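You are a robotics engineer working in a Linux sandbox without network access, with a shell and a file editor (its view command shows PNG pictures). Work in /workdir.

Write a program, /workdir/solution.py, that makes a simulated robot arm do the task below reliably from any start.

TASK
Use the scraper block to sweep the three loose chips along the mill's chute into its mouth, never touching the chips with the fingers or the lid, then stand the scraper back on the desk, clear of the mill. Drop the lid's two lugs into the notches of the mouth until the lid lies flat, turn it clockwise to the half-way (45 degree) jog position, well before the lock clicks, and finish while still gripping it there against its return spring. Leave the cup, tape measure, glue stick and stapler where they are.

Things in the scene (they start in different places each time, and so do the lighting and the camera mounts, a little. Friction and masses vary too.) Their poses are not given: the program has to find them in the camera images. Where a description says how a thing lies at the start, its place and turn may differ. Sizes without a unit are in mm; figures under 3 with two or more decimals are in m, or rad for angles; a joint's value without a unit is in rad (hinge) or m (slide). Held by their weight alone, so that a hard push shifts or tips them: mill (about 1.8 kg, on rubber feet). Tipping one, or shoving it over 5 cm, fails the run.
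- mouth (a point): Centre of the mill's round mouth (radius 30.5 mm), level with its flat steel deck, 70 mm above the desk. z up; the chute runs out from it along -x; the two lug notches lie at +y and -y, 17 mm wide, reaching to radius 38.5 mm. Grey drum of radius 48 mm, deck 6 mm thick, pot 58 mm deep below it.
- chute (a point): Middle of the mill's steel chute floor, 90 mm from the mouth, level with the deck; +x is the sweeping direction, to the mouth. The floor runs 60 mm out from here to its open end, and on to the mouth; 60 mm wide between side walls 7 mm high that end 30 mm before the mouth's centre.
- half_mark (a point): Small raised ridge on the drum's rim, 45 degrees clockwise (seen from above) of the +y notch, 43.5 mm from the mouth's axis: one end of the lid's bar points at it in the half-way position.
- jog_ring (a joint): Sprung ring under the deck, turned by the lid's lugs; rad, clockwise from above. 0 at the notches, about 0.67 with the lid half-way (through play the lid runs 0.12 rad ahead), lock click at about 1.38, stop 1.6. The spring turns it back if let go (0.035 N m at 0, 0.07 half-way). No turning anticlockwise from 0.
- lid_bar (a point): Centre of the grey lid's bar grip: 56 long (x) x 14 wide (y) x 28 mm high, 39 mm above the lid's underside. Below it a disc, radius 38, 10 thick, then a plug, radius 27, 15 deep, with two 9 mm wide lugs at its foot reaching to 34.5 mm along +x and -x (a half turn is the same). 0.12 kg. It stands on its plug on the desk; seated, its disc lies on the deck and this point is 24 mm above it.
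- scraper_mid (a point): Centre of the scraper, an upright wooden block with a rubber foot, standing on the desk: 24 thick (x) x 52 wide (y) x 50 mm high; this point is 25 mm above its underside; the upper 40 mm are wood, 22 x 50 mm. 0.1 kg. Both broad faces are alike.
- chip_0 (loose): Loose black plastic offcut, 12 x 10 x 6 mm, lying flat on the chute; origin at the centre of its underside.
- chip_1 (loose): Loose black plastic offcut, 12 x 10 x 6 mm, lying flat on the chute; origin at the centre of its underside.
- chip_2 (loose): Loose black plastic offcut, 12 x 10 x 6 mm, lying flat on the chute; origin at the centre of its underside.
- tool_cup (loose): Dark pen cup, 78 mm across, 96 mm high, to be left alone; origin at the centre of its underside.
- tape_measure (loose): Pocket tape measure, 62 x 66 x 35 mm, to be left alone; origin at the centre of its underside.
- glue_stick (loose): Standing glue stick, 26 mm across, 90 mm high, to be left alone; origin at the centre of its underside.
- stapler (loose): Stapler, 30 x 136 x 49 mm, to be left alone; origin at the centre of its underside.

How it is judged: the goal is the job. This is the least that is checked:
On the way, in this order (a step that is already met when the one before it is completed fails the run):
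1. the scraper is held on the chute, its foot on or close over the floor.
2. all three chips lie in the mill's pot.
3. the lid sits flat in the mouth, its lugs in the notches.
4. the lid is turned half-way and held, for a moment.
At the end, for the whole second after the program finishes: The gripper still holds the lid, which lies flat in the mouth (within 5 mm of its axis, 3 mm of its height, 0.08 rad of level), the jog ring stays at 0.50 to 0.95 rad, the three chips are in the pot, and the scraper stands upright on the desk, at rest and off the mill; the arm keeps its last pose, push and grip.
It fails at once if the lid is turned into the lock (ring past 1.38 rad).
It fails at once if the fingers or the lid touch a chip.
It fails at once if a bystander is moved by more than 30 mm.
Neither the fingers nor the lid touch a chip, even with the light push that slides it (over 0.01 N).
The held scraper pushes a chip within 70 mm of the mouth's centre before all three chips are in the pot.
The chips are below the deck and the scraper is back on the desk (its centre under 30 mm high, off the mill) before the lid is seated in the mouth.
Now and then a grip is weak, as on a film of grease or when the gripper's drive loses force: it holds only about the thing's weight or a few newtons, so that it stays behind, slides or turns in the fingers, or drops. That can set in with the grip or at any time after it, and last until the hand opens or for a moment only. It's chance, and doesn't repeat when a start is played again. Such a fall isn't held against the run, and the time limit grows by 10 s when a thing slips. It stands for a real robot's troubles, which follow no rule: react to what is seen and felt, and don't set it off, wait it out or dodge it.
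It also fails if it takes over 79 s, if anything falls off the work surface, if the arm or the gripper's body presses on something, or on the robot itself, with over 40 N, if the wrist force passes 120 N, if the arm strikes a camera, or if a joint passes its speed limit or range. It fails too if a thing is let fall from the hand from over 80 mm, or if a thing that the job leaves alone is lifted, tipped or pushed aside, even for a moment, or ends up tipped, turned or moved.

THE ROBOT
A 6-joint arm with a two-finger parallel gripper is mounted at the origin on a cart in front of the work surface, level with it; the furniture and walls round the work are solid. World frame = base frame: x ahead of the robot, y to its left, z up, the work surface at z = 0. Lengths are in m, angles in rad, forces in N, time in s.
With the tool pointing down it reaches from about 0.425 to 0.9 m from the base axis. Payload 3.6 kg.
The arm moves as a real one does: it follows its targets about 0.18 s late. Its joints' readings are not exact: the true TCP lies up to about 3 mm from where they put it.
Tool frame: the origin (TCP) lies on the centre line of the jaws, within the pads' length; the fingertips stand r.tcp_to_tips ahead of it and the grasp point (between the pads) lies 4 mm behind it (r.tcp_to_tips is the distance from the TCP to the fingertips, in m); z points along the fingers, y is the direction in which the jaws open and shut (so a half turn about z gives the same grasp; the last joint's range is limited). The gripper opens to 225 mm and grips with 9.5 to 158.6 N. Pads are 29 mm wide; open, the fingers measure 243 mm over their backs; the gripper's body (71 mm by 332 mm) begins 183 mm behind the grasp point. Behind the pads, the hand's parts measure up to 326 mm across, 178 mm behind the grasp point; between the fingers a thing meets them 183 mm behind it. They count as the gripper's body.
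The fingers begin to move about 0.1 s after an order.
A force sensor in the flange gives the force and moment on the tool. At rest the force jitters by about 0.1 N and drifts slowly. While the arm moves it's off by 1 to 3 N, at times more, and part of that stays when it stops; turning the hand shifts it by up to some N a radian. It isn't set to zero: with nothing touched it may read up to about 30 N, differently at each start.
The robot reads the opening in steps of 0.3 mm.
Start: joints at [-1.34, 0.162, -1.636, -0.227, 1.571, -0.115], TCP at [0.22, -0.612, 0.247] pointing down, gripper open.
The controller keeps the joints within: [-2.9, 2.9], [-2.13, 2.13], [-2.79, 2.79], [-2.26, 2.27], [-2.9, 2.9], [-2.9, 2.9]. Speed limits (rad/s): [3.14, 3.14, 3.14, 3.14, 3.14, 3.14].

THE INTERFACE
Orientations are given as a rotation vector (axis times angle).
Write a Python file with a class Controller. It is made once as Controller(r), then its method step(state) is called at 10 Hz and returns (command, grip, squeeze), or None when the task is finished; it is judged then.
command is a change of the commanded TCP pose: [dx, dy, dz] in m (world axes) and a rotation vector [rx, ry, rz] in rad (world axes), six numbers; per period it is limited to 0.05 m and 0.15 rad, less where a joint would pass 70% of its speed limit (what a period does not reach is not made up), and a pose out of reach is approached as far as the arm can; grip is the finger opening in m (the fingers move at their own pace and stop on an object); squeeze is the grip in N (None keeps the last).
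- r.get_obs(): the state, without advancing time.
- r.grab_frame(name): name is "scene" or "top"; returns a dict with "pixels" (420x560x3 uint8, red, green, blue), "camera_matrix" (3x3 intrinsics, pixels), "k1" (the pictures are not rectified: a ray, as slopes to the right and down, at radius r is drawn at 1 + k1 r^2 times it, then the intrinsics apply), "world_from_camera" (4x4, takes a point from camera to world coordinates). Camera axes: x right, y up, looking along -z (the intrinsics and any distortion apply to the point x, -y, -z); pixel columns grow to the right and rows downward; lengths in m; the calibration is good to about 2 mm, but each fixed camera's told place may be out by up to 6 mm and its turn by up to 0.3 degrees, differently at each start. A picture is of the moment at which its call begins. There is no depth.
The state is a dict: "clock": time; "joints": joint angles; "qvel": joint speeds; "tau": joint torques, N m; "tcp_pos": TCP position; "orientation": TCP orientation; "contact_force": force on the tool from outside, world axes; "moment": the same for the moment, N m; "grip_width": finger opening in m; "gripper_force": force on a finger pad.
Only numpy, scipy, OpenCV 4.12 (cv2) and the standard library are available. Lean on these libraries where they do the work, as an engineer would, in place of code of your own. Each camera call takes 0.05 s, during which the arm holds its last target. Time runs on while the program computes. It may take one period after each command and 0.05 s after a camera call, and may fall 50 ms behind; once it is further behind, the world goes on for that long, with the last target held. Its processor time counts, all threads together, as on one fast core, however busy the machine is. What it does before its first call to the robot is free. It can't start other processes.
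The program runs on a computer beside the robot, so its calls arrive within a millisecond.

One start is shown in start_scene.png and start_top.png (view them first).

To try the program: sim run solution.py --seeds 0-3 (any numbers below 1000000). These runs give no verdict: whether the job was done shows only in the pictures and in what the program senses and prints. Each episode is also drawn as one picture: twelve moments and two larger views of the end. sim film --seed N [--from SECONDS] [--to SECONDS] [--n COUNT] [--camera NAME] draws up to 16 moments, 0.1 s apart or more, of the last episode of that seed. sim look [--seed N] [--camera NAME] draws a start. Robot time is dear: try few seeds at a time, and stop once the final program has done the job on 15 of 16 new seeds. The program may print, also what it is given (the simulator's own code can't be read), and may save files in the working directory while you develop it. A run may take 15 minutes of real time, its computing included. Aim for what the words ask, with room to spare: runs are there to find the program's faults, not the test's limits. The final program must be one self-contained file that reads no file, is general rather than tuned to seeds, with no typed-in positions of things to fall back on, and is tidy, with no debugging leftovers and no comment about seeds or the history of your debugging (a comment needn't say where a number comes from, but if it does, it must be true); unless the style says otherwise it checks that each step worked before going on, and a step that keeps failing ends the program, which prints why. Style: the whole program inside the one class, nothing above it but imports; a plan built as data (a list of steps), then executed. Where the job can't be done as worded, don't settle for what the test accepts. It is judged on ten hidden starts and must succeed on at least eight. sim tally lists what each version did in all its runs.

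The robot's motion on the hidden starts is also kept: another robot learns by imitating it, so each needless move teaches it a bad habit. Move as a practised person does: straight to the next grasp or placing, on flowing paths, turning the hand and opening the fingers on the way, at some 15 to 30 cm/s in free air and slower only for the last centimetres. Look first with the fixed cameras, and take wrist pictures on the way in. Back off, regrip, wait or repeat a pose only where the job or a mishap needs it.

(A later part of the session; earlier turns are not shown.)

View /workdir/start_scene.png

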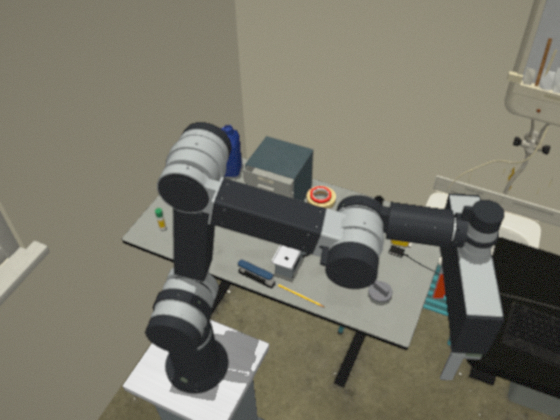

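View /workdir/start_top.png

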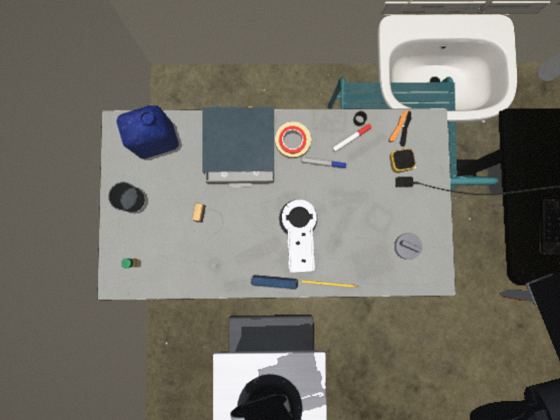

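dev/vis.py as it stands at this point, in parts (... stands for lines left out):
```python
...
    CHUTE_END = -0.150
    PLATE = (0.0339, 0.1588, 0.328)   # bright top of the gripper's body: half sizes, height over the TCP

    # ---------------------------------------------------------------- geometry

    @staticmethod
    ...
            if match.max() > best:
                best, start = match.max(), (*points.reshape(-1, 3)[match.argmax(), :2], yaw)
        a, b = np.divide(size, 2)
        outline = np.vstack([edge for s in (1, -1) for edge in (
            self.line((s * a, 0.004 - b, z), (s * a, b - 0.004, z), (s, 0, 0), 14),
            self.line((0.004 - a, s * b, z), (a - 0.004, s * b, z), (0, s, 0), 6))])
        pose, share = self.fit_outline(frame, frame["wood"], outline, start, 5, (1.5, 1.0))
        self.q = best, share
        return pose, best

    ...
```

```bash
cd /workdir; cat > dev/head.py <<'E'
from collections import Counter, deque

import cv2
import numpy as np
from scipy.optimize import least_squares
from scipy.spatial.transform import Rotation


class Controller:
    """Sweeps the chips into the mill, then seats the lid and holds it at the jog position.

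    A thing's pose is (x, y, yaw) and the hand's is (x, y, z, yaw), pointing down with its jaws across
    its yaw. The top camera's mounting error is estimated from pictures of the hand taken on the way.
    """

    # The plan: (step, its arguments).
    PLAN = [
        ("survey", ()),
        ("pick", ("scraper",)),
        ("sweep", ()),
        ("stand", ("scraper",)),
        ("pick", ("lid",)),
        ("seat", ()),
        ("jog", ()),
    ]
    TRIES = 4

    # The things (m): width between the jaws, TCP height over the underside, height they are seen at.
    WIDTH = {"scraper": 0.022, "lid": 0.014}
    HOLD = {"scraper": 0.028, "lid": 0.037}
    SEEN_AT = {"scraper": 0.050, "lid": 0.022, "mill": 0.070}
    DECK = 0.070
    PLUG = 0.015
    CHUTE_END = -0.150
    JOG = np.pi / 4

    # The robot (m): the light top of the gripper's body, and the force sensor's height over the TCP.
    PLATE = (0.0339, 0.1588, 0.328)
    SENSOR = 0.345

    # Motion (m, s, rad, N).
    PERIOD = 0.1
    FAST, NEAR, FEEL = 0.28, 0.12, 0.02
    TURN_RATE = 1.2
    CARRY = 0.105
    SQUEEZE = 20.0

    class Mishap(Exception):
        """A step did not work."""

    def __init__(self, r):
        self.r = r
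        self.state = r.get_obs()
        self.sent = self.hand()
        self.lead = self.sent.copy()
        self.trail = deque([self.lead] * 4, maxlen=4)
        self.opening, self.squeeze = self.state["grip_width"], self.SQUEEZE
        self.error = np.zeros(7)
        self.sightings = []
        self.seen = {}
        self.held = None
        self.swept = False
        self.program = self.execute()

    def step(self, state):
        self.state = state
        return next(self.program, None)

    def execute(self):
        failures, index = Counter(), 0
        while index < len(self.PLAN):
            name, arguments = self.PLAN[index]
            try:
                yield from getattr(self, name)(*arguments)
                index += 1
            except self.Mishap as mishap:
                print(f"{self.state['clock']:.1f} s, {name}: {mishap}")
                return
        print("Done.")

    # ---------------------------------------------------------------- steps

    def survey(self):
        frame = self.look()
        self.camera = frame["world_from_camera"][:3, 3]
        self.seen["mill"] = self.find_mill(frame)
        self.chips = self.find_chips(frame, self.seen["mill"])
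        self.seen["scraper"] = self.find_scraper(frame)
        self.seen["lid"] = self.find_lid(frame, self.seen["mill"])
        self.bulky = self.find_bulky(frame)
        yield from ()

    def pick(self, thing):
        mill, pose = self.located("mill"), self.located(thing)
        if thing == "scraper":
            yaw = self.nearest(pose[2] + np.pi / 2, self.lead[3])
        else:
            yaw = self.nearest(pose[2], self.lead[3])
        yaw = self.nearest(yaw, np.clip(yaw, -0.6, 0.6) if abs(yaw) > 2.2 else yaw)
        self.opening = self.WIDTH[thing] + 0.028
        yield from self.travel(pose[:2], self.CARRY + 0.01, yaw)
        self.calibrate()
        pose, z = self.located(thing), self.HOLD[thing]
        yield from self.follow([((*pose[:2], 0.07, yaw), 0.2), ((*pose[:2], z, yaw), self.NEAR)])
        yield from self.arrive(0.003)
        self.opening = 0.0
        yield from self.wait(1)
        self.calibrate()
        for _ in range(15):
            yield from self.wait(1)
            if self.state["gripper_force"] > 0.5 * self.squeeze:
                break
        self.grasp = self.hand()
        self.held = thing

    def offset(self):
        """How far the held thing's centre lies from the TCP along the pads."""
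        return (self.located(self.held)[:2] - self.grasp[:2]) @ [np.cos(self.grasp[3]), np.sin(self.grasp[3])]

    def over_mill(self, x, y, height, yaw):
        """Hand pose that puts the held thing's underside at this place in the mill's frame."""
        point = self.place(self.located("mill"), (x, y, height + self.grasp[2]))
        return np.r_[point - self.offset() * np.array([np.cos(yaw), np.sin(yaw), 0]), yaw]

    def sweep(self):
        yaw = self.nearest(self.located("mill")[2] + np.pi / 2, self.lead[3])
        x = self.chips[:, 0].min() - 0.022
        above = self.over_mill(x, 0, self.CARRY, yaw)
        yield from self.travel(above[:2], above[2], yaw)
        yield from self.follow([(self.over_mill(x, 0, self.DECK + 0.012, yaw), 0.08)])
        touch = yield from self.feel_down(self.over_mill(x, 0, self.DECK - 0.004, yaw))
        self.calibrate()
        height = self.hand()[2] - self.grasp[2] + 0.0012
        print('floor', touch, height)
        yield from self.follow([(self.over_mill(x, 0, height, yaw), 0.05), (self.over_mill(-0.024, 0, height, yaw), 0.08)])
        yield from self.arrive(0.003)
        self.calibrate()

    def stand(self, thing):
        yield from self.travel(self.grasp[:2], self.CARRY + self.grasp[2], self.grasp[3])
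        yield from self.follow([(self.grasp + [0, 0, 0.008, 0], 0.15)])
        touch = yield from self.feel_down(self.grasp - [0, 0, 0.003, 0])
        print('desk', touch, self.hand() - self.grasp)
        self.held, self.opening = None, self.WIDTH[thing] + 0.02
        self.calibrate()
        yield from self.wait(2)

    def seat(self):
        yaw = self.nearest(self.located("mill")[2] + np.pi / 2, self.lead[3])
        above = self.over_mill(0, 0, self.CARRY, yaw)
        yield from self.travel(above[:2], above[2], yaw)
        yield from self.follow([(self.over_mill(0, 0, self.DECK + 0.006, yaw), 0.08)])
        touch = yield from self.feel_down(self.over_mill(0, 0, self.DECK - self.PLUG - 0.004, yaw))
        print('seat', touch, self.hand()[2] - self.grasp[2], self.offset())

    def jog(self):
        yield from self.follow([(self.lead - [0, 0, 0, self.JOG], self.FEEL)], turn_rate=0.7)
        yield from self.wait(8)

    # ---------------------------------------------------------------- motion

    def hand(self):
        """The hand's measured pose."""
        axis = Rotation.from_rotvec(self.state["orientation"]).apply([1, 0, 0])
        rough = self.state["joints"][0] - self.state["joints"][5]
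        return np.r_[self.state["tcp_pos"], self.nearest(np.arctan2(axis[1], axis[0]), rough)]

    def wrench(self):
        return np.r_[self.state["contact_force"], self.state["moment"]]

    def tick(self):
        """One period. The target is a running mean of the lead point, which rounds corners and eases speed."""
        self.trail.append(self.lead)
        change = np.mean(self.trail, axis=0) - self.sent
        self.sent = self.sent + change
        yield np.r_[change[:3], 0, 0, change[3]], self.opening, self.squeeze

    def wait(self, periods):
        for _ in range(periods):
            yield from self.tick()

    def halt(self, pose):
        self.lead = np.array(pose, float)
        self.trail.extend([self.lead] * self.trail.maxlen)

    def follow(self, legs, turn_rate=TURN_RATE, until=lambda: False):
        """Run the lead point through legs of (pose, speed); True if stopped early."""
        poses = np.array([self.lead] + [pose for pose, _ in legs], float)
        steps = np.diff(poses, axis=0)
        spans = np.maximum(np.linalg.norm(steps[:, :3], axis=1) / [speed for _, speed in legs], np.abs(steps[:, 3]) / turn_rate)
        times = np.r_[0, np.cumsum(spans + 1e-9)]
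        for time in np.linspace(0, times[-1], max(1, round(times[-1] / self.PERIOD)) + 1)[1:]:
            self.lead = np.array([np.interp(time, times, column) for column in poses.T])
            yield from self.tick()
            if until():
                return True
        return False

    def arrive(self, tolerance):
        for _ in range(10):
            if np.linalg.norm(self.hand()[:3] - self.lead[:3]) < tolerance:
                return
            yield from self.tick()

    def route(self, start, goal):
        """Points of the straightest level curve that keeps off the robot's base and off bulky things."""
        u = np.linspace(0, 1, 13)[:, None]
        line = start + u * (goal - start)
        outward = line[6] / np.linalg.norm(line[6])
        best, least = line, np.inf
        for bow in sorted(np.arange(-0.08, 0.161, 0.01), key=abs):
            curve = line + 4 * u * (1 - u) * bow * outward
            room = np.linalg.norm(curve[:, None] - self.bulky, axis=2).min(1, initial=1)
            reach = np.linalg.norm(curve, axis=1)
            lack = max(min(0.075, room[0], room[-1]) - room.min(), min(0.42, reach[0], reach[-1]) - reach.min())
            if lack < 0.003:
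                return curve
            if lack < least:
                best, least = curve, lack
        return best

    def travel(self, goal, z, yaw):
        """Rise to the height z if below it, and cross to the goal, turning on the way."""
        start = self.lead
        legs = [((*start[:2], max(start[2], z), start[3]), 0.2)]
        curve = self.route(start[:2], goal)
        for point, u in zip(curve[1:], np.linspace(0, 1, len(curve))[1:]):
            legs.append(((*point, z + max(start[2] - z, 0) * (1 - u), start[3] + u * (yaw - start[3])), self.FAST))
        yield from self.follow(legs)

    def feel_down(self, lowest):
        """Sink slowly until something pushes back, and rest there; gives the wrench felt, or None."""
        recent = deque([self.wrench()] * 5, maxlen=5)

        def touched():
            if self.wrench()[2] - np.median(recent, axis=0)[2] > 4.0:
                return True
            recent.append(self.wrench())
            return False

        if not (yield from self.follow([(lowest, self.FEEL)], until=touched)):
            if not (yield from self.follow([(lowest, self.FEEL)], until=touched)):
                for _ in range(4):
                    yield from self.tick()
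                    if touched():
                        break
                else:
                    return None
        felt = self.wrench() - np.median(recent, axis=0)
        self.halt((*self.lead[:2], self.hand()[2], self.lead[3]))
        yield from self.wait(2)
        return felt

    # ---------------------------------------------------------------- the camera's mounting error

    def arm_mask(self, frame, with_hand):
        """The part of a picture that the arm, and the gripper's body if asked, may hide."""
        tcp, swing = self.state["tcp_pos"], self.state["joints"][0]
        wrist = tcp + [0, 0, 0.38]
        knuckle = wrist - 0.24 * np.array([np.cos(swing), np.sin(swing), 0])
        mask = np.zeros(frame["pixels"].shape[:2], np.uint8)
        for a, b, radius in ((tcp + [0, 0, 0.33], tcp + [0, 0, 0.46], 0.045), (wrist, knuckle, 0.053),
                             (knuckle, np.array([0, 0, 0.7]), 0.1)):
            ends = self.project(frame, np.array([a, b]), self.error).round().astype(int)
            width = 2 * radius * frame["camera_matrix"][0, 0] / (frame["world_from_camera"][2, 3] - a[2])
            cv2.line(mask, tuple(ends[0].tolist()), tuple(ends[1].tolist()), 1, round(width))
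        if with_hand:
            turn = Rotation.from_rotvec(self.state["orientation"])
            for half, low, high in (((0.042, 0.172), 0.175, 0.335), ((0.03, 0.04), -0.04, 0.175)):
                box = [(i * half[0], j * half[1], -k) for i in (1, -1) for j in (1, -1) for k in (low, high)]
                corners = self.project(frame, tcp + turn.apply(box), self.error).round().astype(np.int32)
                cv2.fillConvexPoly(mask, cv2.convexHull(corners), 1)
        return mask.astype(np.float32)

    def calibrate(self):
        """Find the edges of the gripper's light top in a new picture and refit the camera's error to all such."""
        frame = self.r.grab_frame("top")
        grey = frame["pixels"].astype(np.float32).mean(2)
        a, b, height = self.PLATE
        outline = np.vstack([edge for s in (1, -1) for edge in (
            self.line((s * a, 0.05, -height), (s * a, b - 0.006, -height), (s, 0, 0), 10),
            self.line((s * a, -0.05, -height), (s * a, 0.006 - b, -height), (s, 0, 0), 10),
            self.line((0.006 - a, s * b, -height), (a - 0.006, s * b, -height), (0, s, 0), 12))])
        tcp, turn = self.state["tcp_pos"], Rotation.from_rotvec(self.state["orientation"])
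        arms, normals = turn.apply(outline[:, :3]), turn.apply(outline[:, 3:])
        swing = np.cross([0, 0, 1], arms)
        at = self.project(frame, tcp + arms, self.error)
        visible = (self.sample(self.arm_mask(frame, False), at[None])[0] < 0.5) & np.all((at > 8) & (at < [552, 412]), axis=1)
        spread = np.array([0.0035] * 3 + [0.003] * 3 + [0.01])
        error = self.error
        for reach in (3, 1.5) if self.sightings else (9, 4, 1.5):
            edge, out, found = self.find_edges(frame, grey, tcp + arms + error[6] * swing, normals, reach, 15, error)
            sighting = np.c_[tcp + arms, swing, edge, out][found & visible]
            rows = np.vstack(self.sightings + [sighting])

            def misfit(e):
                gap = ((self.project(frame, rows[:, :3] + e[6] * rows[:, 3:6], e) - rows[:, 6:8]) * rows[:, 8:]).sum(1)
                return np.r_[np.sign(gap) * np.sqrt(np.log1p((gap / 0.5) ** 2)) * 0.5, e / spread]

            error = least_squares(misfit, error, x_scale=spread, max_nfev=6).x
        if len(sighting) >= 15:
            self.sightings.append(sighting)
            self.error = error

    def located(self, thing):
        """A thing's pose in the robot's frame: where it was seen, corrected for the camera's error."""
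        x, y, yaw = self.seen[thing]
        origin, z = self.camera + self.error[:3], self.SEEN_AT[thing]
        ray = Rotation.from_rotvec(self.error[3:6]).apply((x, y, z) - self.camera)
        return np.r_[(origin + ray * (z - origin[2]) / ray[2])[:2], yaw + self.error[5]]

    def find_bulky(self, frame):
        """Points on the outlines of large, dark or coloured things, which may stand too high to pass over."""
        points, pixels = self.workspace(frame, 0.12)
        solid = (self.sample(frame["blue"], pixels) > 0.14) | (self.sample(frame["grey"], pixels) < 0.3 * frame["desk"])
        solid = cv2.morphologyEx(solid.astype(np.uint8), cv2.MORPH_OPEN, cv2.getStructuringElement(cv2.MORPH_RECT, (21, 21)))
        return points[cv2.morphologyEx(solid, cv2.MORPH_GRADIENT, np.ones((2, 2), np.uint8)) > 0][::3, :2]

E
python3 - <<'E'
s=open('/workdir/dev/vis.py').read()
s=s.replace('''        outline = np.vstack([edge for s in (1, -1) for edge in (
            self.line((s * a, 0.004 - b''','''        top = np.vstack([edge for s in (1, -1) for edge in (
            self.line((s * a, 0.004 - b''')
s=s.replace('''        pose, share = self.fit_outline(frame, frame["wood"], outline, start, 5, (1.5, 1.0))
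''','''        # A well-lit side face merges with the top, and the edge seen is then the lower one.
        facing = self.place((0, 0, start[2]), top[:, 3:])[:, :2] @ (frame["world_from_camera"][:2, 3] - start[:2]) > 0
        silhouette = top.copy()
        silhouette[facing, 2] = 0.01
        pose, share = max((self.fit_outline(frame, frame["wood"], outline, start, 5) for outline in (top, silhouette)),
                          key=lambda fit: fit[1])
''')
open('/workdir/dev/vis.py','w').write(s)
open('/workdir/solution.py','w').write(open('/workdir/dev/head.py').read()+s[s.index('    # ---------------------------------------------------------------- geometry'):])
E
cat > dev/wrap.py <<'E'


import pickle, os, time as _t
_Base = Controller
class _R:
    def __init__(s, r, c): s.r, s.c = r, c; s.frames = []
    def get_obs(s): return s.r.get_obs()
    def grab_frame(s, n):
        o = s.r.get_obs(); f = s.r.grab_frame(n); s.frames.append((n, o, dict(f))); return f
class Controller(_Base):
    def __init__(s, r):
        np.set_printoptions(precision=4, suppress=True, linewidth=200)
        s.log = []; s.tag = ''
        i = 0
        while os.path.exists(f'/workdir/dev/runs/r{i}.pkl'): i += 1
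        while True:
            try: os.close(os.open(f'/workdir/dev/runs/r{i}.pkl', os.O_CREAT | os.O_EXCL)); break
            except FileExistsError: i += 1
        s.path = f'/workdir/dev/runs/r{i}.pkl'; print('log', i)
        super().__init__(_R(r, s))
    def calibrate(s):
        n = len(s.sightings); super().calibrate()
        s.cal = getattr(s, 'cal', []) + [(s.state['clock'], s.error.copy())]
        if VERBOSE: print(f"  cal {s.state['clock']:.1f}", len(s.sightings[-1]) if len(s.sightings) > n else 0, (s.error * 1000).round(1), s.located('mill'))
    def dump(s):
        pickle.dump(dict(log=s.log, frames=s.r.frames, seen=s.seen, cal=getattr(s, 'cal', [])), open(s.path, 'wb'))
    def step(s, st):
        g, names = s.program, []
        t = _t.process_time()
        out = super().step(st)
        while g is not None and hasattr(g, 'gi_code'): names.append(g.gi_code.co_name); g = g.gi_yieldfrom
        s.log.append(dict(st, sent=s.sent.copy(), hand=s.hand(), tag='/'.join(names[1:4]), cpu=_t.process_time() - t))
        if out is None or st['clock'] > 78 or len(s.log) % 100 == 0: s.dump()
        return out
VERBOSE = True
E
cat > dev/show.py <<'E'
import pickle,sys,numpy as np
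np.set_printoptions(precision=1,suppress=True,linewidth=220,floatmode='fixed')
d=pickle.load(open(f'/workdir/dev/runs/r{sys.argv[1]}.pkl','rb'));a,b=(float(x) for x in sys.argv[2:4]);f0=d['log'][0]['contact_force'];m0=d['log'][0]['moment']
for l in d['log']:
    if a<=l['clock']<=b: print(f"{l['clock']:.2f}",l['hand'][:3]*1000,f"{l['hand'][3]:.2f} zc {l['sent'][2]*1000:.1f} F",l['contact_force']-f0,'M',((l['moment']-m0)*1000).astype(int),f"w {l['grip_width']*1000:.1f} g {l['gripper_force']:.1f}",l['tag'],int(l['cpu']*1000))
E
cat > dev/go.sh <<'E'
#!/bin/bash
cd /workdir; cat solution.py dev/wrap.py $2 > dev/dbg.py; sim run dev/dbg.py --seeds $1
E
chmod +x dev/go.sh; mkdir -p dev/runs; cd dev; OMP_NUM_THREADS=1 python3 t3.py vis | sed 's/np.float..//g' | sed 's/ L .*//;s/.* S//' | sort -t, -k2 | head -8; cd ..; dev/go.sh 2; python3 dev/show.py 0 0 40
```

```text
[ 0.486 -0.293 -0.321  0.339 -0.497 -0.059  0.358 -0.504  0.02 ] [0.612 0.005 0.281 0.582 0.368 3.003 0.563 0.373 3.12 ]
 [0.441 0.194 1.044] ((0.9715583), (0.725))
 [ 0.403 -0.443  1.432] ((0.9312589), (0.75))
 [ 0.502 -0.427  0.487] ((0.9589942), (0.75))
 [0.578 0.189 0.246] ((0.9540374), (0.75))
 [0.377 0.259 2.633] ((0.9737482), (0.775))
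 [0.528 0.368 1.905] ((0.9617918), (0.775))
 [ 0.43  -0.458  0.984] ((0.92408293), (0.8))
seed 2: ran (22.27 s, 0.17 s of it while the program computed)
  peaks (forces smoothed over 0.04 s; joint_speed as a share of its limit): {'wrist_N': 45.7, 'joint_speed': 0.49}
  printed:
    log 0
      cal 1.8 59 [ -2.1  -0.3  -0.5  -0.2   1.5   0.4 -10.2] [ 0.5542 -0.1269  0.0615]
      cal 3.2 60 [-1.6  0.3 -2.  -1.6  2.3  0.4 -9.7] [ 0.5535 -0.1281  0.0615]
      cal 6.2 49 [-2.1 -0.6 -2.4 -1.2  2.2  1.2 -8.8] [ 0.5531 -0.1283  0.0624]
    floor [-17.5769   8.2294  35.1717   2.681    6.4513   0.0008] 0.07116158711740696
      cal 8.5 45 [-2.3 -1.2 -2.4 -0.8  2.   0.5 -9.7] [ 0.5532 -0.1285  0.0616]
    desk [-7.8875  5.4399 18.6948  2.0676  2.7562  0.0162] [ 0.0009 -0.0007 -0.0007 -0.0003]
      cal 11.1 60 [-2.3 -1.1 -2.  -0.9  2.1  0.4 -9.7] [ 0.5531 -0.1285  0.0615]
      cal 13.6 61 [ -2.2  -1.   -1.2  -0.8   2.   -0.2 -11. ] [ 0.5533 -0.1283  0.0609]
      cal 14.8 60 [ -2.4  -0.5  -1.7  -1.3   1.8  -0.6 -11.7] [ 0.5534 -0.1286  0.0605]
    seat [-2.6216  0.9147 14.5598  0.5935  1.3482  0.0072] 0.05501370302713848 9.293232557097193e-05
    Done.
seed 2 drawn, picture: /workdir/pics/film_4_2.png
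1 run
0.00 [ 220.3 -611.3  246.0] -1.22 zc 244.0 F [0.0 0.0 0.0] M [0 0 0] w 224.9 g 0.0 pick/travel/follow 723
0.32 [ 220.3 -611.3  246.0] -1.23 zc 239.9 F [ 0.1 -0.1  0.1] M [-8 -8  0] w 224.9 g 0.0 pick/travel/follow 0
0.42 [ 222.0 -609.4  245.7] -1.22 zc 233.8 F [-1.5 -1.9 -0.0] M [-218  149  -15] w 216.6 g 0.0 pick/travel/follow 0
0.52 [ 228.2 -601.9  242.9] -1.21 zc 225.6 F [-1.6 -2.7  0.4] M [-180  151  -21] w 203.6 g 0.0 pick/travel/follow 0
0.62 [ 238.6 -589.0  237.9] -1.19 zc 217.4 F [-2.0 -0.9  0.6] M [-162  126  -22] w 190.3 g 0.0 pick/travel/follow 0
0.72 [ 252.7 -571.7  231.3] -1.16 zc 209.2 F [ 0.4 -0.7  1.9] M [-57  46  -9] w 176.7 g 0.0 pick/travel/follow 0
0.82 [ 268.7 -551.8  223.8] -1.13 zc 201.0 F [ 0.2 -0.3  2.8] M [11  0 -7] w 163.2 g 0.0 pick/travel/follow 0
0.92 [ 285.4 -530.9  215.7] -1.09 zc 192.8 F [ 0.4 -1.5  0.7] M [ 53 -10 -19] w 149.9 g 0.0 pick/travel/follow 0
1.02 [ 302.2 -509.7  207.6] -1.06 zc 184.6 F [ 0.5 -0.1  1.4] M [43  3  3] w 136.3 g 0.0 pick/travel/follow 0
1.12 [ 319.1 -488.5  199.4] -1.03 zc 176.4 F [0.8 0.1 1.2] M [ 58   0 -15] w 122.7 g 0.0 pick/travel/follow 0
1.22 [ 336.0 -467.2  191.2] -0.99 zc 168.2 F [-1.1 -1.4  0.7] M [ 74   0 -24] w 109.1 g 0.0 pick/travel/follow 0
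1.32 [ 352.9 -445.9  183.0] -0.96 zc 160.0 F [-0.6 -1.8 -0.4] M [79  7 -8] w 95.8 g 0.0 pick/travel/follow 0
1.42 [ 369.8 -424.5  174.8] -0.93 zc 151.9 F [ 1.5 -1.2 -3.0] M [ 97  16 -21] w 82.3 g 0.0 pick/travel/follow 0
1.52 [ 386.6 -403.2  166.7] -0.89 zc 143.7 F [ 1.8  1.1 -1.6] M [ 79  18 -10] w 68.7 g 0.0 pick/travel/follow 0
1.62 [ 403.7 -382.1  160.2] -0.86 zc 135.5 F [ 1.2  0.5 -1.4] M [ 94  34 -36] w 55.4 g 0.0 pick/travel/follow 0
1.72 [ 421.1 -361.4  154.3] -0.83 zc 127.3 F [ 0.4 -0.7 -0.9] M [125  78 -22] w 50.7 g 0.0 pick/travel/follow 0
1.82 [ 438.0 -340.1  146.5] -0.79 zc 116.4 F [ 1.0  1.7 -0.8] M [115  99 -20] w 50.1 g 0.0 pick/follow/tick 58
1.97 [ 459.4 -312.5  135.6] -0.75 zc 102.7 F [0.2 1.8 1.1] M [177  89 -14] w 50.1 g 0.0 pick/follow/tick 0
2.07 [ 470.7 -298.4  127.6] -0.73 zc 87.6 F [1.6 0.6 0.4] M [202  37 -35] w 50.1 g 0.0 pick/follow/tick 0
2.17 [ 479.9 -286.2  116.3] -0.71 zc 71.6 F [0.6 2.6 1.5] M [300 -19 -48] w 50.1 g 0.0 pick/follow/tick 0
2.27 [ 485.7 -278.0  102.5] -0.70 zc 57.5 F [2.4 2.0 0.7] M [318 -48 -20] w 50.1 g 0.0 pick/follow/tick 0
2.37 [ 487.7 -274.3   87.5] -0.69 zc 45.3 F [0.1 2.2 0.7] M [229  39 -36] w 50.1 g 0.0 pick/follow/tick 0
2.47 [ 488.0 -273.0   72.8] -0.69 zc 36.6 F [ 0.0  0.7 -0.4] M [159 105 -30] w 50.1 g 0.0 pick/arrive/tick 0
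2.57 [ 487.9 -272.6   59.6] -0.69 zc 30.9 F [0.2 0.8 0.6] M [139 120 -54] w 50.1 g 0.0 pick/arrive/tick 0
2.67 [ 487.8 -272.4   49.0] -0.69 zc 28.0 F [-0.8  1.0 -0.8] M [136 110 -33] w 50.1 g 0.0 pick/arrive/tick 0
2.77 [ 487.7 -272.3   41.0] -0.69 zc 28.0 F [ 0.3  1.8 -0.8] M [ 97  82 -30] w 50.1 g 0.0 pick/arrive/tick 0
2.87 [ 487.1 -271.8   34.8] -0.69 zc 28.0 F [-0.3  1.1 -0.3] M [117  92 -54] w 50.1 g 0.0 pick/arrive/tick 0
2.97 [ 486.6 -271.3   31.4] -0.69 zc 28.0 F [0.2 0.6 0.2] M [108  96 -43] w 50.1 g 0.0 pick/arrive/tick 0
3.07 [ 486.4 -271.1   29.9] -0.69 zc 28.0 F [0.2 0.8 0.3] M [118  78 -18] w 50.1 g 0.0 pick/wait/tick 0
3.17 [ 486.3 -270.9   29.2] -0.69 zc 28.0 F [0.6 0.8 0.5] M [126  86 -33] w 50.1 g 0.0 pick/wait/tick 49
3.32 [ 486.1 -270.8   28.8] -0.69 zc 28.0 F [0.5 0.8 0.9] M [110 108 -29] w 35.5 g 0.0 pick/wait/tick 0
3.42 [ 486.1 -270.8   28.7] -0.69 zc 28.0 F [-0.4 -0.5  1.1] M [-145  344  -42] w 22.2 g 0.2 pick/wait/tick 0
3.52 [ 486.1 -270.7   28.6] -0.69 zc 33.0 F [0.2 1.4 2.3] M [325 291 -17] w 21.9 g 20.0 sweep/travel/follow 0
3.62 [ 486.1 -270.7   28.6] -0.69 zc 43.1 F [-0.2  1.3  2.7] M [341 278 -30] w 21.9 g 20.0 sweep/travel/follow 0
3.72 [ 485.0 -269.9   28.7] -0.69 zc 58.2 F [ 1.5 -1.1 -0.4] M [-29 -81 -38] w 21.9 g 20.0 sweep/travel/follow 0
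3.82 [ 481.8 -267.5   32.9] -0.69 zc 78.4 F [-0.7  1.9 -2.9] M [191 189 -31] w 21.9 g 20.0 sweep/travel/follow 0
3.92 [ 482.4 -268.0   45.0] -0.69 zc 98.6 F [ 0.3  1.7 -1.9] M [102  54 -42] w 21.9 g 20.0 sweep/travel/follow 0
4.02 [ 482.8 -268.3   61.4] -0.69 zc 114.9 F [ 0.7  1.4 -2.9] M [109  45 -40] w 21.9 g 20.0 sweep/travel/follow 0
4.12 [ 483.2 -268.4   80.0] -0.69 zc 126.2 F [-0.1 -0.6  0.1] M [ 35  -3 -32] w 21.9 g 20.0 sweep/travel/follow 0
4.22 [ 482.8 -266.4   97.7] -0.71 zc 132.4 F [ 1.0 -0.2  0.1] M [-80 -27 -11] w 21.9 g 20.0 sweep/travel/follow 0
4.32 [ 480.7 -260.5  111.9] -0.74 zc 133.6 F [ 1.3 -0.8  0.9] M [-93 -21  -1] w 21.9 g 20.0 sweep/travel/follow 0
4.42 [ 478.6 -251.1  123.4] -0.81 zc 133.6 F [-1.0 -1.9 -1.1] M [-66 -17  -7] w 21.9 g 20.0 sweep/travel/follow 0
4.52 [ 475.9 -237.8  131.6] -0.90 zc 133.6 F [-0.5 -0.8  3.2] M [-98 -62 -18] w 21.9 g 20.0 sweep/travel/follow 0
4.62 [ 469.4 -219.5  133.6] -1.01 zc 133.6 F [ 0.5 -1.8  1.8] M [-4 38  6] w 21.9 g 20.0 sweep/travel/follow 0
4.72 [ 462.3 -200.0  134.3] -1.12 zc 131.7 F [ 1.3 -1.5  1.5] M [11 22 21] w 21.9 g 20.0 sweep/follow/tick 0
4.82 [ 455.3 -180.5  134.4] -1.24 zc 127.9 F [ 1.1  2.3 -0.6] M [107  49   0] w 21.9 g 20.0 sweep/follow/tick 0
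4.92 [ 449.0 -163.5  133.3] -1.34 zc 122.1 F [-0.4 -0.6 -0.5] M [112  11  11] w 21.9 g 20.0 sweep/follow/tick 0
5.02 [ 442.3 -149.6  129.3] -1.42 zc 115.9 F [-1.8  0.6 -1.2] M [161 137  -6] w 21.9 g 20.0 sweep/feel_down/follow 0
5.12 [ 438.1 -140.8  124.0] -1.47 zc 111.0 F [-0.9 -0.1 -1.2] M [134  61  -7] w 21.9 g 20.0 sweep/feel_down/follow 0
5.22 [ 437.2 -137.4  120.2] -1.50 zc 107.6 F [-0.7 -0.3 -2.1] M [44 38 14] w 21.9 g 20.0 sweep/feel_down/follow 0
5.32 [ 437.6 -136.6  116.8] -1.50 zc 105.6 F [-0.0 -0.1 -0.9] M [-68 -23  20] w 21.9 g 20.0 sweep/feel_down/follow 0
5.42 [ 437.3 -136.1  112.3] -1.51 zc 103.6 F [-1.2  0.2 -0.7] M [-74  34  15] w 21.9 g 20.0 sweep/feel_down/follow 0
5.52 [ 437.0 -135.9  108.8] -1.51 zc 101.6 F [-1.1 -0.7 -0.3] M [-81  -7  10] w 21.9 g 20.0 sweep/feel_down/follow 0
5.62 [ 436.9 -135.8  106.2] -1.51 zc 99.6 F [-0.4 -0.6 -0.2] M [-79   7  19] w 21.9 g 20.0 sweep/feel_down/follow 0
5.72 [ 436.8 -135.7  103.8] -1.51 zc 97.6 F [ 0.1 -0.9 -0.1] M [-69 -24  16] w 21.9 g 20.0 sweep/feel_down/follow 0
5.82 [ 436.8 -135.7  101.6] -1.51 zc 96.1 F [-0.2 -0.6 -0.6] M [-76  -7   9] w 21.9 g 20.0 sweep/feel_down/follow 0
5.92 [ 436.8 -135.6   99.5] -1.51 zc 95.1 F [-0.6 -0.9 -0.3] M [-72 -12  -7] w 21.9 g 20.0 sweep/feel_down/tick 0
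6.02 [ 437.7 -136.1   98.9] -1.51 zc 98.9 F [-18.0   7.6  34.9] M [2604 6443   10] w 21.9 g 20.1 sweep/feel_down/wait 0
6.12 [ 438.1 -136.5   98.6] -1.51 zc 98.9 F [-21.2   5.7  36.5] M [1950 7478  -18] w 21.9 g 20.1 sweep/feel_down/wait 0
6.22 [ 438.1 -136.5   98.6] -1.51 zc 99.1 F [-20.9   5.7  37.1] M [2004 7502  -23] w 21.9 g 20.1 sweep/follow/tick 52
6.37 [ 438.0 -136.5   98.6] -1.51 zc 99.3 F [-19.3   4.7  42.0] M [1505 6981  -40] w 21.9 g 20.1 sweep/follow/tick 0
6.47 [ 437.9 -136.4   98.5] -1.51 zc 99.6 F [-17.3   1.7  35.9] M [ 402 5981  -41] w 21.9 g 20.1 sweep/follow/tick 0
6.57 [ 438.6 -136.4   98.5] -1.51 zc 99.8 F [-21.5   0.3  33.4] M [  60 7617   29] w 21.9 g 20.1 sweep/follow/tick 0
6.67 [ 442.3 -136.2   98.6] -1.51 zc 99.8 F [-16.2  -2.4  24.8] M [-642 5319  -27] w 21.9 g 20.0 sweep/follow/tick 0
6.77 [ 447.8 -135.7   98.6] -1.51 zc 99.8 F [-15.1  -1.4  27.0] M [-680 5612  -32] w 21.9 g 20.0 sweep/follow/tick 0
6.87 [ 454.5 -135.2   98.5] -1.51 zc 99.8 F [-18.1  -1.9  32.8] M [-729 6514  -33] w 21.9 g 20.1 sweep/follow/tick 0
6.97 [ 461.7 -134.9   98.5] -1.51 zc 99.8 F [-21.3  -1.5  37.1] M [-486 7579  -20] w 21.9 g 20.1 sweep/follow/tick 0
7.07 [ 469.2 -134.6   98.5] -1.51 zc 99.8 F [-23.0  -1.3  39.6] M [-581 8142  -36] w 21.9 g 20.1 sweep/follow/tick 0
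7.17 [ 476.9 -134.2   98.5] -1.51 zc 99.8 F [-22.2  -1.8  39.9] M [-711 8120  -47] w 21.9 g 20.1 sweep/follow/tick 0
7.27 [ 484.7 -133.7   98.5] -1.51 zc 99.8 F [-22.3  -2.8  39.5] M [-711 7886  -35] w 21.9 g 20.1 sweep/follow/tick 0
7.37 [ 492.6 -133.2   98.5] -1.51 zc 99.8 F [-21.0  -1.5  35.4] M [-652 7242  -17] w 21.9 g 20.1 sweep/follow/tick 0
7.47 [ 500.6 -132.8   98.5] -1.51 zc 99.8 F [-17.6  -1.9  30.5] M [-577 6288  -24] w 21.9 g 20.0 sweep/arrive/tick 0
7.57 [ 508.6 -132.3   98.5] -1.51 zc 99.8 F [-14.0  -1.3  25.3] M [-472 5046  -25] w 21.9 g 20.0 sweep/arrive/tick 0
7.67 [ 515.5 -131.9   98.4] -1.51 zc 99.8 F [-10.1  -1.1  18.5] M [-330 3786   -4] w 21.9 g 20.0 sweep/arrive/tick 0
7.77 [ 520.9 -131.5   98.3] -1.51 zc 99.8 F [-7.1 -0.4 11.6] M [-214 2349    5] w 21.9 g 19.9 sweep/arrive/tick 0
7.87 [ 524.3 -131.3   98.3] -1.51 zc 99.8 F [-6.6 -1.0 10.0] M [-196 2118    4] w 21.9 g 20.0 sweep/arrive/tick 0
7.97 [ 525.9 -131.2   98.3] -1.51 zc 99.8 F [-5.9 -1.3  9.6] M [-197 2046   -2] w 21.9 g 20.0 sweep/arrive/tick 0
8.07 [ 526.5 -131.2   98.3] -1.51 zc 99.8 F [-5.9 -0.7  9.3] M [-199 2010    4] w 21.9 g 20.0 sweep/arrive/tick 0
8.17 [ 526.7 -131.2   98.3] -1.51 zc 99.8 F [-5.7 -1.2  8.9] M [-201 1961   -4] w 21.9 g 20.0 sweep/arrive/tick 0
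8.27 [ 526.7 -131.2   98.3] -1.51 zc 99.8 F [-5.9 -0.8  8.9] M [-198 1986    0] w 21.9 g 20.0 sweep/arrive/tick 0
8.37 [ 526.7 -131.2   98.3] -1.51 zc 99.8 F [-6.3 -0.8  9.3] M [-195 2138  -31] w 21.9 g 20.0 sweep/arrive/tick 0
8.47 [ 526.7 -131.2   98.2] -1.51 zc 104.5 F [-6.3 -0.8  9.4] M [-189 2153   -8] w 21.9 g 20.0 stand/travel/follow 51
8.62 [ 526.7 -131.1   98.3] -1.51 zc 113.0 F [-1.8 -2.5  4.6] M [-720  333   16] w 21.9 g 20.0 stand/travel/follow 0
8.72 [ 526.0 -130.3   98.5] -1.51 zc 121.4 F [ 0.2 -1.4 -2.9] M [-192  -98    4] w 21.9 g 20.0 stand/travel/follow 0
8.82 [ 525.8 -129.6  103.5] -1.51 zc 129.9 F [-0.3 -1.3 -2.5] M [-95 -20  -7] w 21.9 g 20.0 stand/travel/follow 0
8.92 [ 526.7 -132.2  113.0] -1.48 zc 133.6 F [ 0.1  1.3 -1.0] M [ 134 -144   23] w 21.9 g 20.0 stand/travel/follow 0
9.02 [ 525.1 -139.9  121.6] -1.44 zc 133.6 F [-1.0  1.1  0.0] M [122 -98  -5] w 21.9 g 20.0 stand/travel/follow 0
9.12 [ 521.6 -152.3  127.4] -1.37 zc 133.6 F [0.7 0.7 0.7] M [141 -78   1] w 21.9 g 20.0 stand/travel/follow 0
9.22 [ 516.8 -168.6  130.1] -1.27 zc 133.6 F [ 1.6  0.9 -2.7] M [ 38 -26 -10] w 21.9 g 20.0 stand/travel/follow 0
9.32 [ 511.2 -187.0  131.2] -1.16 zc 133.6 F [ 0.3 -0.1 -1.0] M [ 30  -6 -12] w 21.9 g 20.0 stand/travel/follow 0
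9.42 [ 505.8 -206.3  133.2] -1.05 zc 129.6 F [-0.4  1.3 -0.6] M [ 47   1 -12] w 21.9 g 20.0 stand/follow/tick 0
9.52 [ 500.6 -225.6  135.0] -0.94 zc 121.5 F [-0.1 -1.9 -0.0] M [-89  10  -3] w 21.9 g 20.0 stand/follow/tick 0
9.62 [ 493.7 -241.1  131.7] -0.85 zc 109.4 F [-2.2 -0.1 -3.2] M [ 95 354 -17] w 21.9 g 20.0 stand/follow/tick 0
9.72 [ 491.7 -255.1  128.3] -0.77 zc 93.2 F [ 0.3 -0.7 -0.3] M [-10 258 -16] w 21.9 g 20.0 stand/follow/tick 0
9.82 [ 491.7 -265.1  121.5] -0.73 zc 77.0 F [-0.1 -2.0  0.3] M [-112  101  -28] w 21.9 g 20.0 stand/follow/tick 0
9.92 [ 490.7 -268.9  108.2] -0.70 zc 60.9 F [-0.8 -0.7  0.5] M [ 35 146 -22] w 21.9 g 20.0 stand/follow/tick 0
10.02 [ 490.4 -270.3   92.9] -0.70 zc 48.3 F [-0.7  1.5  1.3] M [ 79 123 -32] w 21.9 g 20.0 stand/feel_down/follow 0
10.12 [ 490.2 -270.7   77.0] -0.69 zc 39.3 F [ 0.3 -0.2 -1.7] M [124  96 -43] w 21.9 g 20.0 stand/feel_down/follow 0
10.22 [ 490.2 -270.8   62.9] -0.69 zc 33.9 F [ 0.2  0.3 -1.0] M [124 115 -35] w 21.9 g 20.0 stand/feel_down/follow 1
10.32 [ 490.0 -270.8   51.7] -0.69 zc 32.0 F [ 0.6  0.5 -2.3] M [139 117 -12] w 21.9 g 20.0 stand/feel_down/follow 0
10.42 [ 489.8 -270.8   43.6] -0.69 zc 30.2 F [-0.1  0.7 -0.7] M [132  55 -24] w 21.9 g 20.0 stand/feel_down/follow 0
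10.52 [ 488.8 -270.9   38.0] -0.69 zc 28.4 F [ 0.6  1.3 -1.2] M [126 105 -36] w 21.9 g 20.0 stand/feel_down/follow 0
10.62 [ 487.7 -271.0   34.2] -0.69 zc 27.0 F [ 0.6  1.0 -1.0] M [136 100 -28] w 21.9 g 20.0 stand/feel_down/follow 0
10.72 [ 486.9 -271.2   31.3] -0.69 zc 26.1 F [ 0.7  1.6 -0.6] M [114 101 -35] w 21.9 g 20.0 stand/feel_down/tick 0
10.82 [ 486.5 -271.1   29.1] -0.69 zc 25.6 F [ 0.3  0.3 -0.4] M [ 96  98 -27] w 21.9 g 20.0 stand/feel_down/tick 0
10.92 [ 486.6 -271.2   28.0] -0.69 zc 28.0 F [-7.3  6.4 18.0] M [2194 2856  -12] w 21.9 g 20.0 stand/feel_down/wait 0
11.02 [ 487.0 -271.4   27.9] -0.69 zc 28.0 F [-8.8  7.0 19.6] M [2422 3292  -39] w 21.9 g 20.0 stand/feel_down/wait 0
11.12 [ 487.0 -271.4   27.9] -0.69 zc 28.0 F [-8.8  7.0 19.7] M [2409 3299  -32] w 21.9 g 20.0 stand/wait/tick 53
11.27 [ 486.9 -271.4   27.9] -0.69 zc 28.0 F [-8.6  6.8 19.7] M [2400 3281  -18] w 21.9 g 20.0 stand/wait/tick 0
11.37 [ 487.0 -271.4   27.9] -0.69 zc 32.9 F [ 1.3 -0.9  2.0] M [-33 -64 -31] w 30.2 g 0.0 pick/travel/follow 1
11.47 [ 486.5 -271.1   27.6] -0.69 zc 42.8 F [1.0 0.3 1.2] M [ 88  27 -25] w 40.2 g 0.0 pick/travel/follow 0
11.57 [ 483.5 -268.9   27.4] -0.69 zc 57.6 F [ 0.9  0.1 -1.3] M [ 52  11 -37] w 41.8 g 0.0 pick/travel/follow 0
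11.67 [ 482.5 -268.1   33.8] -0.69 zc 77.4 F [ 0.2  1.4 -2.5] M [136  87 -26] w 42.1 g 0.0 pick/travel/follow 0
11.77 [ 483.4 -268.7   46.2] -0.69 zc 94.2 F [ 0.4  1.5 -0.5] M [ 97  44 -30] w 42.1 g 0.0 pick/travel/follow 0
11.87 [ 483.6 -268.9   62.1] -0.69 zc 106.1 F [ 1.3 -0.5 -0.1] M [ 83  34 -33] w 42.1 g 0.0 pick/travel/follow 0
11.97 [ 482.9 -268.2   79.0] -0.69 zc 113.0 F [ 0.3 -0.3  2.1] M [-162   81  -19] w 42.1 g 0.0 pick/travel/follow 0
12.07 [ 481.8 -261.9   93.4] -0.67 zc 115.0 F [ 1.0 -1.1  1.2] M [-159   74  -42] w 42.1 g 0.0 pick/travel/follow 0
12.17 [ 481.6 -249.7  105.0] -0.65 zc 115.0 F [ 0.1  0.8 -3.2] M [ -4 229 -54] w 42.1 g 0.0 pick/travel/follow 0
12.27 [ 482.6 -231.9  113.9] -0.60 zc 115.0 F [ 2.2 -2.8  2.8] M [-97  39 -26] w 42.1 g 0.0 pick/travel/follow 0
12.37 [ 479.9 -207.3  116.3] -0.55 zc 115.0 F [-0.6  1.4  0.2] M [ 92 149 -41] w 42.1 g 0.0 pick/travel/follow 0
12.47 [ 476.9 -180.6  117.0] -0.49 zc 115.0 F [-0.2 -1.4  0.3] M [130 144 -29] w 42.1 g 0.0 pick/travel/follow 0
12.57 [ 473.8 -153.3  117.2] -0.43 zc 115.0 F [ 1.0  1.1 -0.7] M [154 156 -49] w 42.1 g 0.0 pick/travel/follow 0
12.67 [ 470.7 -125.8  117.3] -0.37 zc 115.0 F [0.6 0.7 1.1] M [166 174 -52] w 42.1 g 0.0 pick/travel/follow 0
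12.77 [467.5 -98.1 117.3] -0.31 zc 115.0 F [1.2 1.6 1.1] M [177 201 -38] w 42.1 g 0.0 pick/travel/follow 0
12.87 [464.3 -70.5 117.3] -0.25 zc 115.0 F [-0.4  4.3  1.5] M [177 236 -65] w 42.1 g 0.0 pick/travel/follow 0
12.97 [461.1 -42.9 117.3] -0.19 zc 115.0 F [0.5 0.3 0.2] M [169 238 -55] w 42.1 g 0.0 pick/travel/follow 0
13.07 [457.9 -15.2 117.3] -0.13 zc 115.0 F [ 0.1  1.9 -0.1] M [184 243 -75] w 42.1 g 0.0 pick/travel/follow 0
13.17 [454.7  12.4 117.3] -0.07 zc 115.0 F [1.0 1.8 0.7] M [171 249 -72] w 42.1 g 0.0 pick/travel/follow 0
13.27 [451.5  40.0 117.2] -0.01 zc 115.0 F [0.5 5.0 0.0] M [191 270 -82] w 42.1 g 0.0 pick/travel/follow 0
13.37 [448.0  67.7 117.2] 0.05 zc 115.0 F [ 0.9  1.9 -0.6] M [163 253 -75] w 42.1 g 0.0 pick/travel/follow 0
13.47 [442.9  95.2 117.1] 0.11 zc 115.0 F [1.7 2.3 3.6] M [234 107 -81] w 42.1 g 0.0 pick/travel/follow 0
13.57 [436.3 122.3 115.0] 0.17 zc 110.0 F [-1.3  2.6 -0.7] M [ 175  381 -105] w 42.1 g 0.0 pick/follow/tick 54
13.72 [429.9 157.1 113.6] 0.25 zc 100.0 F [-1.6  1.5  0.5] M [211 390 -90] w 42.1 g 0.0 pick/follow/tick 0
13.82 [427.7 175.4 110.8] 0.29 zc 86.5 F [-0.9  2.1  1.3] M [ 262  357 -118] w 42.1 g 0.0 pick/follow/tick 0
13.92 [428.1 191.7 105.9] 0.32 zc 70.0 F [-1.7  3.7  0.7] M [308 538 -92] w 42.1 g 0.0 pick/follow/tick 0
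14.02 [430.3 203.5  98.0] 0.35 zc 55.5 F [-1.2  3.2  2.4] M [420 330 -93] w 42.1 g 0.0 pick/follow/tick 0
14.12 [430.0 208.7  84.0] 0.36 zc 46.0 F [0.3 3.7 0.8] M [257 394 -92] w 42.1 g 0.0 pick/arrive/tick 0
14.22 [429.7 210.5  69.5] 0.36 zc 40.0 F [-1.7  2.8 -0.9] M [182 386 -85] w 42.1 g 0.0 pick/arrive/tick 0
14.32 [429.4 211.1  57.5] 0.36 zc 37.0 F [-0.0  3.4 -0.9] M [154 378 -94] w 42.1 g 0.0 pick/arrive/tick 0
14.42 [429.3 211.3  49.1] 0.36 zc 37.0 F [-0.4  2.4 -0.7] M [150 373 -89] w 42.1 g 0.0 pick/arrive/tick 0
14.52 [429.1 211.6  43.6] 0.36 zc 37.0 F [-0.9  2.3 -0.8] M [142 337 -98] w 42.1 g 0.0 pick/arrive/tick 0
14.62 [428.2 212.2  40.5] 0.36 zc 37.0 F [-1.0  3.0  0.4] M [ 153  384 -100] w 42.1 g 0.0 pick/arrive/tick 0
14.72 [427.5 212.8  39.0] 0.36 zc 37.0 F [-0.4  2.6  0.2] M [163 365 -84] w 42.1 g 0.0 pick/wait/tick 0
14.82 [427.1 213.1  38.3] 0.36 zc 37.0 F [-1.1  2.4  0.2] M [ 153  363 -108] w 42.1 g 0.0 pick/wait/tick 56
14.97 [426.7 213.4  37.8] 0.36 zc 37.0 F [-1.1  2.6  0.6] M [165 380 -96] w 27.4 g 0.0 pick/wait/tick 0
15.07 [426.6 213.4  37.6] 0.36 zc 37.0 F [-0.4  0.5  0.9] M [-178  274 -104] w 14.1 g 0.1 pick/wait/tick 0
15.17 [426.6 213.5  37.6] 0.36 zc 42.1 F [-1.5  2.3  1.9] M [  -1  543 -105] w 13.9 g 20.0 seat/travel/follow 0
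15.27 [426.7 213.5  37.7] 0.36 zc 52.3 F [-1.2  2.2  1.6] M [ -7 453 -79] w 13.9 g 20.0 seat/travel/follow 0
15.37 [424.6 212.9  37.7] 0.36 zc 67.5 F [0.2 3.9 0.8] M [303 -22 -84] w 13.9 g 20.0 seat/travel/follow 0
15.47 [421.4 211.9  42.4] 0.36 zc 87.9 F [-1.8  2.1 -3.4] M [109 431 -87] w 13.9 g 20.0 seat/travel/follow 0
15.57 [421.9 212.1  54.2] 0.36 zc 108.2 F [-1.3  3.0 -2.4] M [ 177  325 -113] w 13.9 g 20.0 seat/travel/follow 0
15.67 [422.5 212.2  70.5] 0.36 zc 124.5 F [ 0.1  3.4 -2.5] M [173 312 -92] w 13.9 g 20.0 seat/travel/follow 0
15.77 [423.1 212.4  89.2] 0.36 zc 135.6 F [-0.3  4.2  0.3] M [170 315 -84] w 13.9 g 20.0 seat/travel/follow 0
15.87 [424.0 210.7 106.7] 0.37 zc 141.6 F [-1.9  5.0  0.3] M [ 427  437 -107] w 13.9 g 20.0 seat/travel/follow 0
15.97 [427.0 203.0 120.8] 0.40 zc 142.6 F [-0.6  3.7  0.0] M [ 440  434 -117] w 13.9 g 20.0 seat/travel/follow 0
16.07 [432.5 188.9 130.2] 0.46 zc 142.6 F [-1.0  6.0 -0.1] M [ 452  484 -110] w 13.9 g 20.0 seat/travel/follow 0
16.17 [440.3 168.6 134.9] 0.53 zc 142.6 F [-3.1  4.4 -1.5] M [ 317  446 -109] w 13.9 g 20.0 seat/travel/follow 0
16.27 [449.4 144.7 136.7] 0.62 zc 142.6 F [-1.1  3.3 -1.6] M [ 204  420 -104] w 13.9 g 20.0 seat/travel/follow 0
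16.37 [459.7 119.1 139.4] 0.72 zc 142.6 F [-1.1  2.8  1.2] M [ 170  379 -127] w 13.9 g 20.0 seat/travel/follow 0
16.47 [469.7  93.0 140.5] 0.82 zc 142.6 F [-1.6  0.7 -1.8] M [ 103  456 -112] w 13.9 g 20.0 seat/travel/follow 0
16.57 [478.8  66.6 140.2] 0.91 zc 142.6 F [-1.6  0.6 -1.0] M [  60  476 -121] w 13.9 g 20.0 seat/travel/follow 0
16.67 [487.8  40.3 139.7] 1.01 zc 142.6 F [-2.8  3.5 -3.6] M [  40  491 -118] w 13.9 g 20.0 seat/travel/follow 0
16.77 [497.0  14.1 139.2] 1.11 zc 142.6 F [-4.6  1.9 -1.3] M [  23  516 -128] w 13.9 g 20.0 seat/travel/follow 0
16.87 [507.1 -12.3 139.3] 1.21 zc 142.6 F [-3.1  1.0 -0.8] M [ -22  493 -126] w 13.9 g 20.0 seat/travel/follow 0
16.97 [517.2 -38.6 139.4] 1.31 zc 140.8 F [-1.4  2.3 -1.7] M [ -42  498 -122] w 13.9 g 20.0 seat/follow/tick 0
17.07 [527.1 -64.6 139.3] 1.41 zc 137.2 F [-1.4  3.7 -1.4] M [-214  449 -123] w 13.9 g 20.0 seat/follow/tick 0
17.17 [535.8 -87.4 138.4] 1.49 zc 131.7 F [-4.8  0.2 -0.4] M [-346  398  -99] w 13.9 g 20.0 seat/follow/tick 0
17.27 [ 542.2 -104.8  135.9] 1.56 zc 124.5 F [-1.6  1.1 -0.3] M [-392  407  -91] w 13.9 g 20.0 seat/follow/tick 0
17.37 [ 546.2 -115.9  131.6] 1.60 zc 118.6 F [-2.0  2.1 -0.8] M [-417  395 -111] w 13.9 g 20.0 seat/feel_down/follow 0
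17.47 [ 549.8 -121.9  127.5] 1.62 zc 114.0 F [-3.8  1.5 -3.6] M [-191  563 -118] w 13.9 g 20.0 seat/feel_down/follow 0
17.57 [ 554.7 -126.0  125.2] 1.63 zc 110.7 F [-1.5  1.7  0.5] M [-238  374 -111] w 13.9 g 20.0 seat/feel_down/follow 0
17.67 [ 555.1 -127.6  119.9] 1.63 zc 108.8 F [-3.7  2.0 -1.6] M [-162  521 -129] w 13.9 g 20.0 seat/feel_down/follow 0
17.77 [ 554.4 -128.2  114.9] 1.63 zc 106.9 F [-3.6  1.7 -2.6] M [-118  554 -124] w 13.9 g 20.0 seat/feel_down/follow 0
17.87 [ 554.0 -128.5  111.6] 1.63 zc 105.0 F [-3.1  2.2 -1.1] M [-114  530 -128] w 13.9 g 20.0 seat/feel_down/follow 0
17.97 [ 553.8 -128.7  109.2] 1.63 zc 103.0 F [-3.2  2.0 -1.3] M [-123  550 -105] w 13.9 g 20.0 seat/feel_down/follow 0
18.07 [ 553.7 -128.8  107.0] 1.63 zc 101.1 F [-2.9  2.0 -0.6] M [-111  561 -102] w 13.9 g 20.0 seat/feel_down/follow 0
18.17 [ 553.6 -128.8  105.0] 1.63 zc 99.2 F [-2.6  1.9 -0.9] M [-118  544 -129] w 13.9 g 20.0 seat/feel_down/follow 0
18.27 [ 553.6 -128.8  103.0] 1.63 zc 97.3 F [-3.1  2.4 -0.7] M [-133  552 -108] w 13.9 g 20.0 seat/feel_down/follow 0
18.37 [ 553.5 -128.8  101.0] 1.63 zc 95.3 F [-3.0  2.0 -0.4] M [-105  560 -111] w 13.9 g 20.0 seat/feel_down/follow 0
18.47 [ 553.6 -128.8   99.1] 1.63 zc 93.4 F [-3.0  2.5 -0.4] M [-134  542 -121] w 13.9 g 20.0 seat/feel_down/follow 1
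18.57 [ 553.5 -128.8   97.1] 1.63 zc 91.5 F [-3.1  2.7 -1.5] M [-119  527 -118] w 13.9 g 20.0 seat/feel_down/follow 0
18.67 [ 553.5 -128.8   95.2] 1.63 zc 90.1 F [-2.7  1.8 -1.0] M [-120  538 -130] w 13.9 g 20.0 seat/feel_down/follow 0
18.77 [ 553.5 -128.8   93.3] 1.63 zc 89.1 F [-2.6  2.4 -1.1] M [-111  545 -110] w 13.9 g 20.0 seat/feel_down/tick 0
18.87 [ 554.5 -129.2   92.6] 1.63 zc 92.6 F [-5.6  3.3 13.5] M [ 474 1890 -111] w 13.9 g 20.1 seat/feel_down/wait 0
18.97 [ 555.3 -129.5   92.6] 1.63 zc 92.6 F [-6.2  3.6 15.1] M [ 475 2005 -123] w 13.9 g 20.1 seat/feel_down/wait 0
19.07 [ 555.3 -129.5   92.6] 1.63 zc 92.6 F [-6.5  3.5 15.4] M [ 469 1991 -110] w 13.9 g 20.1 jog/follow/tick 0
19.17 [ 555.3 -129.5   92.6] 1.63 zc 92.6 F [-6.5  3.4 15.4] M [ 477 2002 -124] w 13.9 g 20.1 jog/follow/tick 0
19.27 [ 555.3 -129.5   92.6] 1.63 zc 92.6 F [-4.9  2.5 14.6] M [ 234 1462  -29] w 13.9 g 20.1 jog/follow/tick 0
19.37 [ 555.3 -129.6   92.6] 1.60 zc 92.6 F [-3.4  1.8 14.0] M [-89 978 -24] w 13.9 g 20.1 jog/follow/tick 0
19.47 [ 555.2 -129.8   92.6] 1.56 zc 92.6 F [-4.2  1.7 14.6] M [-136 1347   26] w 13.9 g 20.1 jog/follow/tick 0
19.57 [ 555.1 -129.8   92.6] 1.50 zc 92.6 F [-5.1  1.5 14.1] M [ -86 1595   40] w 13.9 g 20.1 jog/follow/tick 0
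19.67 [ 555.2 -129.9   92.6] 1.44 zc 92.6 F [-4.8  1.2 14.5] M [-146 1694   17] w 13.9 g 20.1 jog/follow/tick 0
19.77 [ 555.1 -129.9   92.6] 1.37 zc 92.6 F [-5.1  1.7 14.9] M [-122 1732   36] w 13.9 g 20.1 jog/follow/tick 0
19.87 [ 555.1 -129.9   92.6] 1.30 zc 92.6 F [-5.7  2.5 14.1] M [ -34 1761   42] w 13.9 g 20.1 jog/follow/tick 0
19.97 [ 555.1 -129.9   92.6] 1.23 zc 92.6 F [-5.5  2.3 13.4] M [  65 1777   49] w 13.9 g 20.1 jog/follow/tick 0
20.07 [ 555.1 -129.9   92.6] 1.15 zc 92.6 F [-5.1  2.4 14.8] M [ 157 1755   38] w 13.9 g 20.1 jog/follow/tick 0
20.17 [ 555.1 -129.9   92.6] 1.08 zc 92.6 F [-5.1  2.6 14.4] M [ 253 1762   47] w 13.9 g 20.1 jog/wait/tick 0
20.27 [ 555.1 -129.9   92.6] 1.01 zc 92.6 F [-4.8  3.8 14.0] M [ 350 1728   32] w 13.9 g 20.1 jog/wait/tick 0
20.37 [ 555.1 -129.9   92.6] 0.95 zc 92.6 F [-5.0  3.1 13.8] M [ 422 1677   49] w 13.9 g 20.1 jog/wait/tick 0
20.47 [ 555.2 -129.9   92.6] 0.91 zc 92.6 F [-4.6  3.7 14.6] M [ 442 1650   43] w 13.9 g 20.1 jog/wait/tick 0
20.57 [ 555.1 -129.9   92.6] 0.88 zc 92.6 F [-4.3  3.2 13.6] M [ 463 1620   37] w 13.9 g 20.1 jog/wait/tick 0
20.67 [ 555.1 -129.9   92.6] 0.86 zc 92.6 F [-4.0  3.5 14.2] M [ 444 1589   53] w 13.9 g 20.1 jog/wait/tick 0
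20.77 [ 555.1 -129.9   92.6] 0.86 zc 92.6 F [-4.1  3.4 14.2] M [ 472 1580   50] w 13.9 g 20.1 jog/wait/tick 0
20.87 [ 555.1 -129.9   92.6] 0.86 zc 92.6 F [-4.3  3.0 14.2] M [ 469 1600   43] w 13.9 g 20.1 jog/wait/tick 0
20.97 [ 555.1 -129.9   92.6] 0.86 zc 92.6 F [-4.2  3.1 14.3] M [ 456 1601   43] w 13.9 g 20.1  0
```

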